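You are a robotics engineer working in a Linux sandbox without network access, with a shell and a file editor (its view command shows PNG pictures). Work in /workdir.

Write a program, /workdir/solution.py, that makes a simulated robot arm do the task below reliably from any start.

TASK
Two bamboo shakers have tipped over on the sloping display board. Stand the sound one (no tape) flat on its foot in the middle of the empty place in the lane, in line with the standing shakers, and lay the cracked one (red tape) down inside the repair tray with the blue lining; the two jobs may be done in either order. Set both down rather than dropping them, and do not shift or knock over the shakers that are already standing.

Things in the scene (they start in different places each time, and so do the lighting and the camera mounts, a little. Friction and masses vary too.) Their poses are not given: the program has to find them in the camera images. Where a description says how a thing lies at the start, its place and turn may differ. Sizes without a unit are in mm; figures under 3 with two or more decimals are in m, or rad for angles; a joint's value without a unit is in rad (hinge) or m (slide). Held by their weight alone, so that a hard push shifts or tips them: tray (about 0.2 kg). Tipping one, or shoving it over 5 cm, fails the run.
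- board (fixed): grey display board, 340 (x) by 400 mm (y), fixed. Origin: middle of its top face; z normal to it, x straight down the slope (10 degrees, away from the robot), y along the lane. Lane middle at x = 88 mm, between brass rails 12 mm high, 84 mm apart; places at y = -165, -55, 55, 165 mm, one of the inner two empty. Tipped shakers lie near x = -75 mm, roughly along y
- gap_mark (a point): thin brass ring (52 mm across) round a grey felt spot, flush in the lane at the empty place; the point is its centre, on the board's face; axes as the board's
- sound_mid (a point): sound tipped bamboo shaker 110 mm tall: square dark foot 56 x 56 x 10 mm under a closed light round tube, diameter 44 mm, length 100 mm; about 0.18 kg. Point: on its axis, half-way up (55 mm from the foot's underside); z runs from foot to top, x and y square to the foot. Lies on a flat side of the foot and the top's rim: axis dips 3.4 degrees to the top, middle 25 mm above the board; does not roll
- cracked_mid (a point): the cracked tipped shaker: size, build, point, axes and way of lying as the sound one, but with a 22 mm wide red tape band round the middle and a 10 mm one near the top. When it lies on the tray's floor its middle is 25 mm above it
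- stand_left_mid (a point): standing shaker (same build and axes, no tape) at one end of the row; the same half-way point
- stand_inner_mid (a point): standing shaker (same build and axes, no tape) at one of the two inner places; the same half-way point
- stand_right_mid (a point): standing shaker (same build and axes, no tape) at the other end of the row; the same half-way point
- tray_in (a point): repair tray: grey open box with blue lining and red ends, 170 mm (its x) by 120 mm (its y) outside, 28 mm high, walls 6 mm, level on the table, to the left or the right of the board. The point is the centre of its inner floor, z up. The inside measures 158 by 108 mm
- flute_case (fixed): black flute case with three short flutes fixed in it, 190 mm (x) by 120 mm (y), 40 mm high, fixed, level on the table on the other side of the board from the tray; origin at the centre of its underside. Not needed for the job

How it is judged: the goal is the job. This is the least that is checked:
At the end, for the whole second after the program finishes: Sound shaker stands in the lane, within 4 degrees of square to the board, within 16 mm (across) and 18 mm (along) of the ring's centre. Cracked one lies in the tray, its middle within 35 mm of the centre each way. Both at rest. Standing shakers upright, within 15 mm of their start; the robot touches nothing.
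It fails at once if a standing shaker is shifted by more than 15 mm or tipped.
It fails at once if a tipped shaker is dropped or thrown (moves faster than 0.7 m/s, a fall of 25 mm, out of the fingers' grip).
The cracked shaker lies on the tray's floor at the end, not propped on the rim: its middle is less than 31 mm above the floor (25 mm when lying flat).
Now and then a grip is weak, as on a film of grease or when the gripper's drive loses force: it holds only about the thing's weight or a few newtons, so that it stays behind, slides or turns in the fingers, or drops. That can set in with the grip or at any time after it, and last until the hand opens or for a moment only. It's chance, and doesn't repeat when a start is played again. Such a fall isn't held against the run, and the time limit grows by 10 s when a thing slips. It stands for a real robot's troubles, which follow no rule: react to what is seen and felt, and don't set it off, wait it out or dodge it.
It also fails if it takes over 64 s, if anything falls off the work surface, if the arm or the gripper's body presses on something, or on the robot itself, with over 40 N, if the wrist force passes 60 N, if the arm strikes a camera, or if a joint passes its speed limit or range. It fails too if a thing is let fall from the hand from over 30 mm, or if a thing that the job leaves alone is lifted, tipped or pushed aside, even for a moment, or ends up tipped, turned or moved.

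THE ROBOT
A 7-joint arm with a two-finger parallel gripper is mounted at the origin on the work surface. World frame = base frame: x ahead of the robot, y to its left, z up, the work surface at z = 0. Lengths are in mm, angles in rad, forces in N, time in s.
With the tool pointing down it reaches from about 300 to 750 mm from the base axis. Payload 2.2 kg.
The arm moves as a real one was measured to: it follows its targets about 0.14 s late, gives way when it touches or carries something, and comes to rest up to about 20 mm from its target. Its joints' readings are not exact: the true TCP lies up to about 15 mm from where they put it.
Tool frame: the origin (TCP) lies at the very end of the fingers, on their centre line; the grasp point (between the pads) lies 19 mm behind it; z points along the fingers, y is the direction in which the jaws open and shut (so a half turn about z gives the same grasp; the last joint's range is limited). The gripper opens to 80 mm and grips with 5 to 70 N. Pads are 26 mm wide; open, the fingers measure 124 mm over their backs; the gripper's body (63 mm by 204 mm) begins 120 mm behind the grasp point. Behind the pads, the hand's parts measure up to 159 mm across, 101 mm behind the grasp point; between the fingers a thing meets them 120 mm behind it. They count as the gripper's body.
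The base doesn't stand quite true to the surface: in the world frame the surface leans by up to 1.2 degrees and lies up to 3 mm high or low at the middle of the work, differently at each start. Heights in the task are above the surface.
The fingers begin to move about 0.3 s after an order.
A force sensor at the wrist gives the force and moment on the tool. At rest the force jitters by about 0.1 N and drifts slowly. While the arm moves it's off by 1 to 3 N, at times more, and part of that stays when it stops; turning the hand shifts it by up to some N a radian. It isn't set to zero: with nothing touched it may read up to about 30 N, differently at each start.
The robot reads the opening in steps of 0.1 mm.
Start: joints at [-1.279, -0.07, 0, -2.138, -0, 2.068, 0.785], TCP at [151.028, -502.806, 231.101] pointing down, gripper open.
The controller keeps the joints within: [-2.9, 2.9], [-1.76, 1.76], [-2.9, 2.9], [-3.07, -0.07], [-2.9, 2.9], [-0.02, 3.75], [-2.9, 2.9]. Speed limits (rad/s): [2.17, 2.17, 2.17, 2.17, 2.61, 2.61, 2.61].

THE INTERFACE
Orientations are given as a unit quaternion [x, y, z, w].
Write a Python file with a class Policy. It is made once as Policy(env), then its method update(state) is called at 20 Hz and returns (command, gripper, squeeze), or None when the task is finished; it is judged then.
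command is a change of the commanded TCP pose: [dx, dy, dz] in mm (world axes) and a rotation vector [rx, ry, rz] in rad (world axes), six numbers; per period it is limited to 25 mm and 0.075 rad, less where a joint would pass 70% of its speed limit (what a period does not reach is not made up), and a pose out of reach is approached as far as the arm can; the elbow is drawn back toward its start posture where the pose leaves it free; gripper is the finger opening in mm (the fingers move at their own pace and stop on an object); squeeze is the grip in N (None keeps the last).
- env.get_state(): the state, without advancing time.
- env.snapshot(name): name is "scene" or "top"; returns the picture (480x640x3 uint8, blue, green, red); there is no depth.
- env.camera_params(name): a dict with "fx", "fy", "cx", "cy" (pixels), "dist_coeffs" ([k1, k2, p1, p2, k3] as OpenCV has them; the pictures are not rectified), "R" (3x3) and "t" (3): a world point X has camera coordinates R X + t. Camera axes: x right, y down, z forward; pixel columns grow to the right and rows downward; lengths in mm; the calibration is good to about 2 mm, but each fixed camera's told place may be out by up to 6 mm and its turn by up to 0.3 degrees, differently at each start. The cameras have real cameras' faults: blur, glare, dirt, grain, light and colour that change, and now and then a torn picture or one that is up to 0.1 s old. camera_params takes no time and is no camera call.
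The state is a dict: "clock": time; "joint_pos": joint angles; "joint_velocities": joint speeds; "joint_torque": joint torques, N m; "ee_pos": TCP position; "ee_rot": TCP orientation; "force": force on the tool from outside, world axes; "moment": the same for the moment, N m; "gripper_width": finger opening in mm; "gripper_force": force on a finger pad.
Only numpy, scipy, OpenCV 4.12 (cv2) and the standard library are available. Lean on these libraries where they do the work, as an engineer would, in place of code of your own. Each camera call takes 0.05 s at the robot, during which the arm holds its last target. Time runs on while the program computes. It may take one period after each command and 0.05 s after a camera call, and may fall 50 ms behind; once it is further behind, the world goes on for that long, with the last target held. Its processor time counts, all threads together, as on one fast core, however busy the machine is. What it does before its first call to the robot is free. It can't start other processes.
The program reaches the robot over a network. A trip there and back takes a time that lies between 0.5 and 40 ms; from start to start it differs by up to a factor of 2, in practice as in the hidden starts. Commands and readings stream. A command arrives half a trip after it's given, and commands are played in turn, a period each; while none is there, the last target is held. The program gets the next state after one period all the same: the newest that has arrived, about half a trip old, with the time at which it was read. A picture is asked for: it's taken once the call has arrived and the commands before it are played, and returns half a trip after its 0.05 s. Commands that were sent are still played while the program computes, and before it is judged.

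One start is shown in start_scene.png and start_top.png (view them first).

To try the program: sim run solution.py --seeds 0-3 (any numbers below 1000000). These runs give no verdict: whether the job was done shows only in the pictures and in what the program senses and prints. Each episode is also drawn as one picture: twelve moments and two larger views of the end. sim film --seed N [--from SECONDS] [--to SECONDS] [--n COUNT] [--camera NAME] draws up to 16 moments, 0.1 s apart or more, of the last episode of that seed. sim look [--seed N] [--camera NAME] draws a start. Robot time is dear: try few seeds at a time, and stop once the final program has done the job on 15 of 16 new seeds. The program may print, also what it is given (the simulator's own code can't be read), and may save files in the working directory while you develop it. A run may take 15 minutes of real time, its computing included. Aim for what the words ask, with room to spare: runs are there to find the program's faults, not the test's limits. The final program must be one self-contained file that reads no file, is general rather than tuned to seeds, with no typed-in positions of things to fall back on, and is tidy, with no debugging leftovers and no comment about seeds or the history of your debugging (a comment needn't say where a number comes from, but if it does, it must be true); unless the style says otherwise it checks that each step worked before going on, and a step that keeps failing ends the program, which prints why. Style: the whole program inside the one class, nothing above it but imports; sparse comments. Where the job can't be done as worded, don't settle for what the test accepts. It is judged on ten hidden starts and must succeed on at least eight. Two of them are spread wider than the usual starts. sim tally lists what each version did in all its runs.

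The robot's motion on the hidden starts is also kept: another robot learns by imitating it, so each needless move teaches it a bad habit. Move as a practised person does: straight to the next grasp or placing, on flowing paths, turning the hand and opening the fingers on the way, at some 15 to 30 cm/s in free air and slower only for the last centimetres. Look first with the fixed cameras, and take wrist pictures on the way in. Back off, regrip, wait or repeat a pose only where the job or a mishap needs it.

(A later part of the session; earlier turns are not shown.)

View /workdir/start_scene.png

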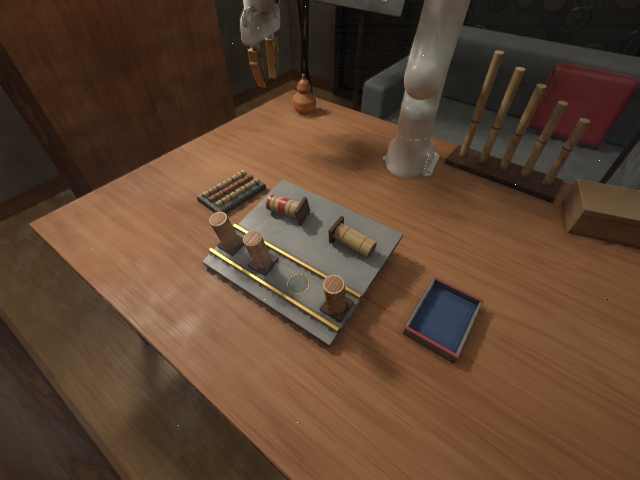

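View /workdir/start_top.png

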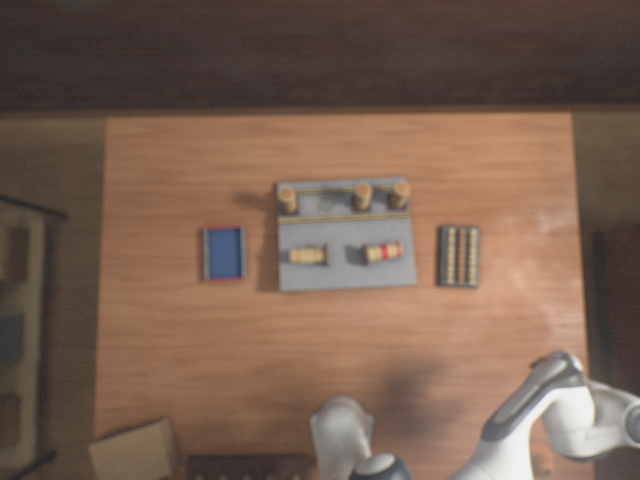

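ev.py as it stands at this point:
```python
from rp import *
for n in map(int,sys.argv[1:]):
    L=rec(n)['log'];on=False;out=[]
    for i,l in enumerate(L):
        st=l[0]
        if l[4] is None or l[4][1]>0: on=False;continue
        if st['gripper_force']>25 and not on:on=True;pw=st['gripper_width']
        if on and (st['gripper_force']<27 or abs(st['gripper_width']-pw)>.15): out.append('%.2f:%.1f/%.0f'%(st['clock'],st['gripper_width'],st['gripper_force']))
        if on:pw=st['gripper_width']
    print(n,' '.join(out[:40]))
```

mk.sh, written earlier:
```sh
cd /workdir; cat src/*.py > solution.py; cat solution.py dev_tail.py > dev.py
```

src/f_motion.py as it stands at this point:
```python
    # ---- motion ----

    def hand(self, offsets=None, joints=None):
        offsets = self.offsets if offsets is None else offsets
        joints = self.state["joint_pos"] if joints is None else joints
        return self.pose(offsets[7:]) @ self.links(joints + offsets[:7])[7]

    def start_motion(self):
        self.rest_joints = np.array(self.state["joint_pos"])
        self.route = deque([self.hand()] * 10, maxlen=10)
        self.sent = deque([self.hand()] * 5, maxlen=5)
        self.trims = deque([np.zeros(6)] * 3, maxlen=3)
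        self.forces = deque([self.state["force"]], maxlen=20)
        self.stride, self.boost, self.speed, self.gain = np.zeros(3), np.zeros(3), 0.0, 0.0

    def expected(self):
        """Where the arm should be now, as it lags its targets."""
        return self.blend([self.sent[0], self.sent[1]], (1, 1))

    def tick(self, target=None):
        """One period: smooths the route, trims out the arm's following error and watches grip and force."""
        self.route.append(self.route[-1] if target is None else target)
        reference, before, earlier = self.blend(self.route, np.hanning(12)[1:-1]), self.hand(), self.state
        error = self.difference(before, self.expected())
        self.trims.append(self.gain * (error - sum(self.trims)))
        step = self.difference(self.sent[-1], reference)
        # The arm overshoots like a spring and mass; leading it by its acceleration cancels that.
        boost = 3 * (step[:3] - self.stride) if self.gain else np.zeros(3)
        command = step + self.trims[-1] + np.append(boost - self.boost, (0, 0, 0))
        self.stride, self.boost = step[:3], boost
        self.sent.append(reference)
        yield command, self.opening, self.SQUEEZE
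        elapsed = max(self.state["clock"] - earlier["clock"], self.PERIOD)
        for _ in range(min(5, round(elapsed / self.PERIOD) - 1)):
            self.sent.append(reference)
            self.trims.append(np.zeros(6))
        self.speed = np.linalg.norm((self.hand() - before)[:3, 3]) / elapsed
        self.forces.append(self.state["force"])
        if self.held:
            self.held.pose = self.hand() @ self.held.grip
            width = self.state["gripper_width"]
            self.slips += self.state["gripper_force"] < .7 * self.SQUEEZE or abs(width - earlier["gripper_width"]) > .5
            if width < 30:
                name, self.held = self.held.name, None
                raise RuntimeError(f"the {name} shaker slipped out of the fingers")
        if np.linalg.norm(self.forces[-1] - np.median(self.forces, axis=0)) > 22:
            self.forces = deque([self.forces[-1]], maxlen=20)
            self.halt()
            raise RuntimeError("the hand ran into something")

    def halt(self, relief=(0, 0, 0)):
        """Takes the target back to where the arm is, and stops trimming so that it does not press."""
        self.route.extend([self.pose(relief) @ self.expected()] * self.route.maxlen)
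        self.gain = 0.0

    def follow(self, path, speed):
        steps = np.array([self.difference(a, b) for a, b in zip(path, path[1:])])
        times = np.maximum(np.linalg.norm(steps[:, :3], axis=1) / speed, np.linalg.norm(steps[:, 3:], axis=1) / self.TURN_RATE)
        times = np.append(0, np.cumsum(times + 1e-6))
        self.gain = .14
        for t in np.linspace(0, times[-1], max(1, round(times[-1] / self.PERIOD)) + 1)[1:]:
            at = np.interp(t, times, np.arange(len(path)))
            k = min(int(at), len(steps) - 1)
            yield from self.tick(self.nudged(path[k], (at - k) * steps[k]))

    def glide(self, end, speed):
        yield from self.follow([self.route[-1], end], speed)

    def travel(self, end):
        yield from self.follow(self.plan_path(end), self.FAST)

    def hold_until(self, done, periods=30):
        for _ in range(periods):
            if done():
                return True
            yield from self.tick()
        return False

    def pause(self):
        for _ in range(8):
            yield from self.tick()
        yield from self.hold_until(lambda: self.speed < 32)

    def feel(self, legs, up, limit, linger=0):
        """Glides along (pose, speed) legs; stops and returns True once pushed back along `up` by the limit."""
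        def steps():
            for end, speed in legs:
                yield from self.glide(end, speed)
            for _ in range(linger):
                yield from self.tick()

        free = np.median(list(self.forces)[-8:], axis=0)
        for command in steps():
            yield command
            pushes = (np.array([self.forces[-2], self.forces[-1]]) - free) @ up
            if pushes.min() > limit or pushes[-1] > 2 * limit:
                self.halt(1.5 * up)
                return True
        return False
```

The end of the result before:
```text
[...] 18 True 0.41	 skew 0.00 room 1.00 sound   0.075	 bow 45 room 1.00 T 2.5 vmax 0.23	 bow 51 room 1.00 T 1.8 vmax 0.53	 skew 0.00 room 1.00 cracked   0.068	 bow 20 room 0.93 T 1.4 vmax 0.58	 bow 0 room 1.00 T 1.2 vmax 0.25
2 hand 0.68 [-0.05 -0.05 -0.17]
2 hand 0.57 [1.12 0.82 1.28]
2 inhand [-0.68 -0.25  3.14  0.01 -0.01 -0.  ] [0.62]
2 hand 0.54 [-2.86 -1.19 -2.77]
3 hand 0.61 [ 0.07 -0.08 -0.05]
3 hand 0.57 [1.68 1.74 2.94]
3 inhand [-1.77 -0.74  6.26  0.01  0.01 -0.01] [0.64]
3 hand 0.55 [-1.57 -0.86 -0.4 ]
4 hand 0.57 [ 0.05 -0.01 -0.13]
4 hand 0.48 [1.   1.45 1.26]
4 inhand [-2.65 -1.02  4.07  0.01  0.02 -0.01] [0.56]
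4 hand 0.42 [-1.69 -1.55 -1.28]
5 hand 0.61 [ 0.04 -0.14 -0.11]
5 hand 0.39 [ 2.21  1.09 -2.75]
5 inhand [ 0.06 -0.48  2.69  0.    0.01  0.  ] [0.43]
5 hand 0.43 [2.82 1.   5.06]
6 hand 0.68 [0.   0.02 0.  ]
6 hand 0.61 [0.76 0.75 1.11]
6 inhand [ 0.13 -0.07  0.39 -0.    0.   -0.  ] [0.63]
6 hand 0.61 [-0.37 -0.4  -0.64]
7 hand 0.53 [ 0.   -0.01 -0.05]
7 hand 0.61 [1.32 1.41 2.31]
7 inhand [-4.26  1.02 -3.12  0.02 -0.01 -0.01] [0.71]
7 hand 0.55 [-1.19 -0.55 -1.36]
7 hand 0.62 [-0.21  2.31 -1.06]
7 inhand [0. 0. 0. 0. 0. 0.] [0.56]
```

```bash
cd /workdir; sed -i 's/np.array(\[self.forces\[-2\], self.forces\[-1\]\])/np.array([self.forces[-1], self.state["force"]])/' src/f_motion.py; sh mk.sh; sim run dev.py --seeds 200-207 | grep -v -e 'printed' -e grasp -e drawn -e gripped| cut -c1-150; python3 ev.py $(seq 8 15)
```

```text
seed 200: ran (22.38 s, 0.58 s of it while the program computed)
  peaks (forces smoothed over 0.04 s; joint_speed as a share of its limit): {'wrist_N': 4.07, 'joint_speed': 0.7}
    4.08 hand [-6.7 -1.5 -1. ] step [-6.7 -1.5 -1. ] 0.62 err [-6.1 -2.3  3.5]
    9.16 hand [-7.8  5.3 -1.3] step [-1.2  6.6 -0.1] 0.59 err [-2.3  2.  -0.7]
    9.16 inhand [-3.2  0.   1.9] [-0.   0.1  0.2] slips 0 score 0.65 t 0.02
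    10.54 down [ 1.9  0.1 -0. ] h 0.3 [ 0.  -0.2 -0. ] touch True
    13.59 hand [-9.   2.4 -1.2] step [-1.  -1.3 -0.4] 0.53 err [ 4.5  6.2 -5. ]
    13.59 refit sound [ 5.1  0.  55. ] [ 0. -0.  1.] yaw -0 0.66 ev 128
    19.27 down [ 0.1 -0.9 -2.2] h -2.2 [-0.1 -0.  -0.2] touch True
    20.82 refit sound [ 5.  -0.1 55.2] [ 0.01 -0.    1.  ] yaw -1 0.65 ev 128
    20.82 refit cracked [ 5.4  1.8 28.4] [-1.   -0.04 -0.09] yaw -15 0.66 ev 130
    Done: the sound shaker stands in the lane and the cracked one lies in the tray.
    saved 10
seed 201: ran (21.07 s, 0.54 s of it while the program computed)
  peaks (forces smoothed over 0.04 s; joint_speed as a share of its limit): {'wrist_N': 4.0, 'joint_speed': 0.55}
    3.97 hand [-3.9  2.9 -3.2] step [-3.9  2.9 -3.2] 0.68 err [-6.1 -2.9  3.1]
    8.53 hand [-6.7  7.8 -3.3] step [-2.1  4.3  0.9] 0.56 err [-12.2  -3.9   0.4]
    8.53 inhand [-1.6 -0.5  5.9] [ 0.3  0.1 -0.3] slips 0 score 0.58 t 0.02
    10.01 down [ 1.   0.9 -1.1] h -0.9 [ 0.3 -0.3 -0.1] touch True
    13.01 hand [-7.9  6.9 -3.5] step [-1.1  0.2 -1. ] 0.51 err [ 4.5  4.5 -0.6]
    13.01 refit sound [ 3.3  2.3 53.8] [-0. -0.  1.] yaw -1 0.60 ev 67
    17.98 down [ 1.5  0.1 -0.1] h -0.2 [-0.1 -0.1  0.4] touch True
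    19.52 refit sound [ 3.8  2.1 54. ] [-0.01 -0.    1.  ] yaw -1 0.65 ev 133
    19.52 refit cracked [ 4.2  1.4 23.3] [ 1.    0.02 -0.02] yaw -44 0.71 ev 157
    Done: the sound shaker stands in the lane and the cracked one lies in the tray.
    saved 8
seed 202: ran (21.62 s, 0.53 s of it while the program computed)
  peaks (forces smoothed over 0.04 s; joint_speed as a share of its limit): {'wrist_N': 3.03, 'joint_speed': 0.47}
    4.36 hand [-3.1  2.6 -5.2] step [-3.1  2.6 -5.2] 0.61 err [ 1.2 -1.4  2. ]
    8.84 hand [-3.7  8.1 -4. ] step [-0.4  4.4  0.5] 0.51 err [-12.9  -0.8  -3.5]
    8.84 inhand [-0.8  0.4 -0.3] [-0.1  0.2 -0. ] slips 0 score 0.58 t 0.01
    10.07 down [-4.7  1.1  2.5] h 1.6 [ 0.6  0.1 -0.3] touch True
    13.12 hand [-2.8  6.1 -4.2] step [-0.5  0.4 -0.6] 0.31 err [-0.  -4.6 -3.6]
    13.12 refit sound [ 6.1  3.2 57.2] [0.01 0.01 1.  ] yaw -1 0.63 ev 129
    18.51 down [ 3.  -0.5  2.5] h 2.5 [-0.4 -0.3  0.5] touch True
    20.06 refit sound [ 6.3  2.3 56.8] [0.01 0.01 1.  ] yaw 3 0.61 ev 132
    20.06 refit cracked [ 3.1 -4.7 25.8] [ 1.    0.01 -0.04] yaw 42 0.73 ev 131
    Done: the sound shaker stands in the lane and the cracked one lies in the tray.
    saved 9
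seed 203: ran (46.86 s, 6.77 s of it while the program computed)
  peaks (forces smoothed over 0.04 s; joint_speed as a share of its limit): {'wrist_N': 2.61, 'joint_speed': 0.44}
    3.80 hand [ 0.2  3.  -4. ] step [ 0.2  3.  -4. ] 0.51 err [-7.5 -2.8  1.8]
    8.42 hand [-0.5  3.3 -3.6] step [0. 0. 0.] 0.16 err [-8.5  1.3  3.5]
    8.42 inhand [0. 0. 0.] [0. 0. 0.] slips 0 score 0.15 t 0.42
    10.59 hand [ 0.4  9.3 -4.5] step [ 0.9  5.9 -0.9] 0.22 err [ 5.1  0.3 -5.4]
    10.59 inhand [0. 0. 0.] [0. 0. 0.] slips 1 score 0.17 t 0.41
    12.05 down [-0.6  1.1  7.9] h 7.7 [ 0.3  0.5 -0.3] touch True
    14.70 hand [-0.1  7.4 -3.6] step [0. 0. 0.] 0.01 err [ 4.5  3.6 -1. ]
    14.70 refit sound [ 3.8  8.7 62. ] [ 0.02 -0.    1.  ] yaw -2 0.26 ev 64
    Mishap at 14.7 s: the sound shaker is not seen in its place.
    15.81 refit sound [ 3.8  8.3 61.8] [0.02 0.   1.  ] yaw -1 0.40 ev 63
    15.81 refit cracked [  30.4 -261.8   84.7] [-0.42 -0.91  0.05] yaw -9 0.41 ev 99
    15.81 found cracked [-76.5  97.3  21. ] [-0.34 -0.94 -0.01] 0.44 ev 88
    18.12 refit sound [ 1.5  5.8 60.2] [ 0.01 -0.    1.  ] yaw 1 0.46 ev 128
    18.12 refit cracked [  30.  -262.3   85.5] [-0.43 -0.9   0.03] yaw -15 0.45 ev 232
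    18.12 found sound [89.9 60.  54.7] [ 0.01 -0.    1.  ] 0.46 ev 130
    18.12 found cracked [-75.1  99.6  25.1] [-0.35 -0.94 -0.02] 0.47 ev 241
    20.85 hand [-0.   7.3 -3.6] step [0. 0. 0.] 0.03 err [-2.8 -3.9  1. ]
    20.85 refit sound [ 1.6  4.1 54.2] [ 0.01 -0.    1.  ] yaw -2 0.33 ev 71
    Mishap at 20.9 s: the sound shaker is not seen in its place.
    22.02 refit sound [ 2.1  4.6 54.6] [ 0.01 -0.    1.  ] yaw -2 0.28 ev 65
    22.02 refit cracked [  30.  -262.5   85.3] [-0.43 -0.9   0.05] yaw -6 0.06 ev 100
    22.02 found sound [ 59.6 -24.4  12.4] [ 0.02  1.   -0.04] 0.33 ev 95
    24.30 refit sound [ 1.9  5.  54.6] [ 0.01 -0.    1.  ] yaw 0 0.45 ev 128
    24.30 refit cracked [  29.8 -262.5   85.7] [-0.43 -0.9   0.04] yaw -9 0.45 ev 234
    24.30 found sound [89.8 60.  54.8] [ 0.01 -0.    1.  ] 0.45 ev 129
    24.30 found cracked [-75.2  99.6  25.2] [-0.35 -0.94 -0.02] 0.46 ev 241
    26.96 hand [-0.   7.4 -3.6] step [0. 0. 0.] 0.03 err [-1.9 -3.3  1.1]
    26.96 refit sound [ 1.7  4.4 54.1] [ 0.01 -0.    1.  ] yaw -2 0.32 ev 70
    Mishap at 27.0 s: the sound shaker is not seen in its place.
    28.12 refit sound [ 2.   4.6 54.4] [ 0.01 -0.    1.  ] yaw -2 0.28 ev 65
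    28.12 refit cracked [  30.  -262.5   85.5] [-0.43 -0.9   0.05] yaw -7 0.06 ev 100
    28.12 found sound [ 59.7 -24.5  12.3] [ 0.02  1.   -0.04] 0.34 ev 95
    30.38 refit sound [ 1.9  4.9 54.5] [ 0.01 -0.    1.  ] yaw 0 0.46 ev 128
    30.38 refit cracked [  29.9 -262.4   85.6] [-0.43 -0.9   0.04] yaw -9 0.45 ev 234
    30.38 found sound [89.8 60.  54.7] [ 0.01 -0.    1.  ] 0.46 ev 130
    30.38 found cracked [-75.1  99.6  25.1] [-0.35 -0.94 -0.02] 0.47 ev 241
    33.04 hand [-0.   7.4 -3.6] step [0. 0. 0.] 0.03 err [-1.1 -3.8  1.2]
    33.04 refit sound [ 1.7  4.3 54. ] [ 0.01 -0.    1.  ] yaw -2 0.30 ev 69
    Mishap at 33.0 s: the sound shaker is not seen in its place.
    34.20 refit sound [ 2.1  4.4 54.3] [ 0.01 -0.    1.  ] yaw -2 0.27 ev 64
    34.20 refit cracked [  30.  -262.4   85.3] [-0.43 -0.9   0.05] yaw -7 0.05 ev 100
    34.20 found sound [ 59.7 -24.5  12.2] [ 0.02  1.   -0.04] 0.33 ev 94
    36.45 refit sound [ 1.9  4.9 54.4] [ 0.01 -0.    1.  ] yaw 0 0.46 ev 128
    36.45 refit cracked [  29.7 -262.4   85.6] [-0.43 -0.9   0.04] yaw -9 0.45 ev 234
    36.45 found sound [89.8 60.  54.8] [ 0.01 -0.    1.  ] 0.46 ev 129
    36.45 found cracked [-75.1  99.6  25.1] [-0.35 -0.94 -0.02] 0.46 ev 241
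    39.10 hand [-0.   7.4 -3.6] step [0. 0. 0.] 0.03 err [-1.1 -2.4  1.3]
    39.10 refit sound [ 1.8  4.3 54.4] [ 0.01 -0.    1.  ] yaw -2 0.30 ev 68
    Mishap at 39.1 s: the sound shaker is not seen in its place.
    40.26 refit sound [ 2.2  4.6 54.6] [ 0.01 -0.    1.  ] yaw -2 0.26 ev 64
    40.26 refit cracked [  29.8 -262.4   85.5] [-0.42 -0.91  0.05] yaw -6 0.04 ev 100
    40.26 found sound [ 59.6 -24.6  13. ] [ 0.02  1.   -0.04] 0.31 ev 95
    42.56 refit sound [ 1.9  5.  54.6] [ 0.01 -0.    1.  ] yaw 0 0.46 ev 128
    42.56 refit cracked [  29.8 -262.3   85.6] [-0.43 -0.9   0.04] yaw -9 0.46 ev 234
    42.56 found sound [89.8 60.  54.8] [ 0.01 -0.    1.  ] 0.46 ev 129
    42.56 found cracked [-75.1  99.6  25.2] [-0.35 -0.94 -0.02] 0.47 ev 241
    45.29 hand [-0.   7.4 -3.6] step [0. 0. 0.] 0.03 err [-1.5 -2.9  1.3]
    45.29 refit sound [ 1.7  4.4 54.4] [ 0.01 -0.    1.  ] yaw -2 0.31 ev 68
    Mishap at 45.3 s: the sound shaker is not seen in its place.
    Stopped: too many mishaps.
    saved 14
seed 204: ran (21.94 s, 0.54 s of it while the program computed)
  peaks (forces smoothed over 0.04 s; joint_speed as a share of its limit): {'wrist_N': 3.1, 'joint_speed': 0.68}
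    5.08 hand [-2.3 -1.1 -5.6] step [-2.3 -1.1 -5.6] 0.45 err [ 7.5 -5.1  5. ]
    9.51 hand [-1.1  4.4 -3. ] step [ 0.7  5.  -0. ] 0.52 err [-15.8   2.2  -2.8]
    9.51 inhand [-2.6  0.4 -1.5] [-0.1 -0.7 -0.1] slips 0 score 0.61 t 0.01
    10.69 down [-2.2 -0.1  4.7] h 4.2 [ 0.3  0.  -0.1] touch True
    13.74 hand [-2.   3.1 -3.2] step [-2.5  0.9 -0.1] 0.50 err [ 1.2  3.2 -4.2]
    13.74 refit sound [ 3.3 -0.8 59.6] [0.01 0.01 1.  ] yaw 1 0.49 ev 131
    18.77 down [ 1.  -0.8  0.9] h 0.9 [-0.2 -0.1 -0.7] touch True
    20.38 refit sound [ 3.1 -1.1 58.4] [0.01 0.01 1.  ] yaw 1 0.49 ev 130
    20.38 refit cracked [ 8.   4.3 30.8] [-1.   -0.03 -0.09] yaw -12 0.63 ev 136
    Done: the sound shaker stands in the lane and the cracked one lies in the tray.
    saved 11
seed 205: ran (21.45 s, 0.5 s of it while the program computed)
  peaks (forces smoothed over 0.04 s; joint_speed as a share of its limit): {'wrist_N': 2.52, 'joint_speed': 0.49}
    4.14 hand [-1.1 -0.1 -2.2] step [-1.1 -0.1 -2.2] 0.66 err [-6.4  0.9  1.7]
    8.93 hand [-2.4  7.2 -1.2] step [0.  7.  0.3] 0.58 err [-4.4 -2.9 -6. ]
    8.93 inhand [-2.7 -0.6  6.8] [ 0.4 -0.6 -0.2] slips 0 score 0.58 t 0.01
    10.16 down [1.7 0.5 0.8] h 1.1 [ 0.4  0.  -0.7] touch True
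    13.01 hand [-4.   3.9  1.4] step [-0.9 -0.4  2.3] 0.60 err [ 5.3  2.6 -0.9]
    13.01 refit sound [ 4.2  3.1 56.8] [ 0.01 -0.    1.  ] yaw -3 0.59 ev 72
    18.34 down [ 5.9 -2.3  2.8] h 2.7 [ 0.4 -0.6 -0.7] touch True
    19.89 refit sound [ 4.8  3.2 56.7] [-0.  0.  1.] yaw -3 0.55 ev 131
    19.89 refit cracked [ 3.5  0.4 26.4] [-1.   -0.02 -0.09] yaw 7 0.61 ev 100
    Done: the sound shaker stands in the lane and the cracked one lies in the tray.
    saved 12
seed 206: ran (23.07 s, 0.98 s of it while the program computed)
  peaks (forces smoothed over 0.04 s; joint_speed as a share of its limit): {'wrist_N': 4.14, 'joint_speed': 0.52}
    4.36 hand [-6.3  4.  -4.3] step [-6.3  4.  -4.3] 0.57 err [-4.6 -2.6  1.7]
    9.12 hand [-8.4  6.8 -3.3] step [-2.3  2.3 -0.3] 0.51 err [-4.9 -6.1 -5.4]
    9.12 inhand [-3.8  0.1  1.8] [-0.6 -0.2  0.2] slips 0 score 0.57 t 0.01
    10.38 down [3.2 0.9 2.7] h 3.2 [ 0.2 -0.3 -0.5] touch True
    13.13 hand [-9.   4.2 -3.7] step [-0.7 -1.2 -0.6] 0.48 err [ 0.5  4.5 -3.7]
    13.13 refit sound [ 3.3  1.  57.1] [0. 0. 1.] yaw 2 0.57 ev 92
    17.84 hand [-5.6  5.3 -3.7] step [ 0.2 -0.6 -0.2] 0.56 err [-4.5  1.1  2.2]
    17.84 inhand [ 0.8 -0.4 -0.6] [-0.5 -1.1 -0.1] slips 9 score 0.20 t 0.50
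    19.99 down [ 2.1 -1.6  2.6] h 2.6 [-0.1 -0.3 -0.1] touch True
    21.54 refit sound [ 3.7  1.5 56.5] [ 0. -0.  1.] yaw 1 0.60 ev 131
    21.54 refit cracked [ 3.8  2.7 29.2] [-1.   -0.06 -0.06] yaw -18 0.51 ev 140
    Done: the sound shaker stands in the lane and the cracked one lies in the tray.
    saved 13
seed 207: ran (20.69 s, 0.59 s of it while the program computed)
  peaks (forces smoothed over 0.04 s; joint_speed as a share of its limit): {'wrist_N': 4.59, 'joint_speed': 0.62}
    4.22 hand [-9.3  1.  -2.1] step [-9.3  1.  -2.1] 0.50 err [ 0.6 -1.8  0. ]
    8.75 hand [-8.9  7.3 -0.3] step [0.2 5.4 2.7] 0.58 err [-15.8   0.2  -3.4]
    8.75 inhand [-0.2 -0.5  2.5] [-0.  -1.3 -0.1] slips 0 score 0.59 t 0.02
    10.04 down [1.1 1.4 1.8] h 2.0 [ 0.6  0.1 -0.4] touch True
    12.79 hand [-9.5  6.7 -0.3] step [-1.9 -0.  -0.6] 0.56 err [ 4.8 -4.1 -0.5]
    12.79 refit sound [ 6.9  1.4 57.3] [0.   0.01 1.  ] yaw 4 0.49 ev 134
    17.57 down [-0.1 -2.7  0.6] h 0.6 [-0.2  0.3  0.9] touch True
    19.12 refit sound [ 7.3  1.6 56.7] [-0.    0.01  1.  ] yaw 5 0.52 ev 135
    19.12 refit cracked [-0.7 -4.1 26.3] [ 1.    0.02 -0.07] yaw 5 0.68 ev 107
    Done: the sound shaker stands in the lane and the cracked one lies in the tray.
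    saved 15
8 run
8 
9 
10 
11 
12 18.19:40.8/24 18.24:41.4/16 18.29:41.5/15
13 15.19:40.8/26 15.24:41.2/19 15.29:41.3/18 15.34:41.3/18 15.39:41.3/18 15.44:41.3/18 15.49:41.3/18 15.54:41.3/18 15.59:40.5/30
14 
15
```

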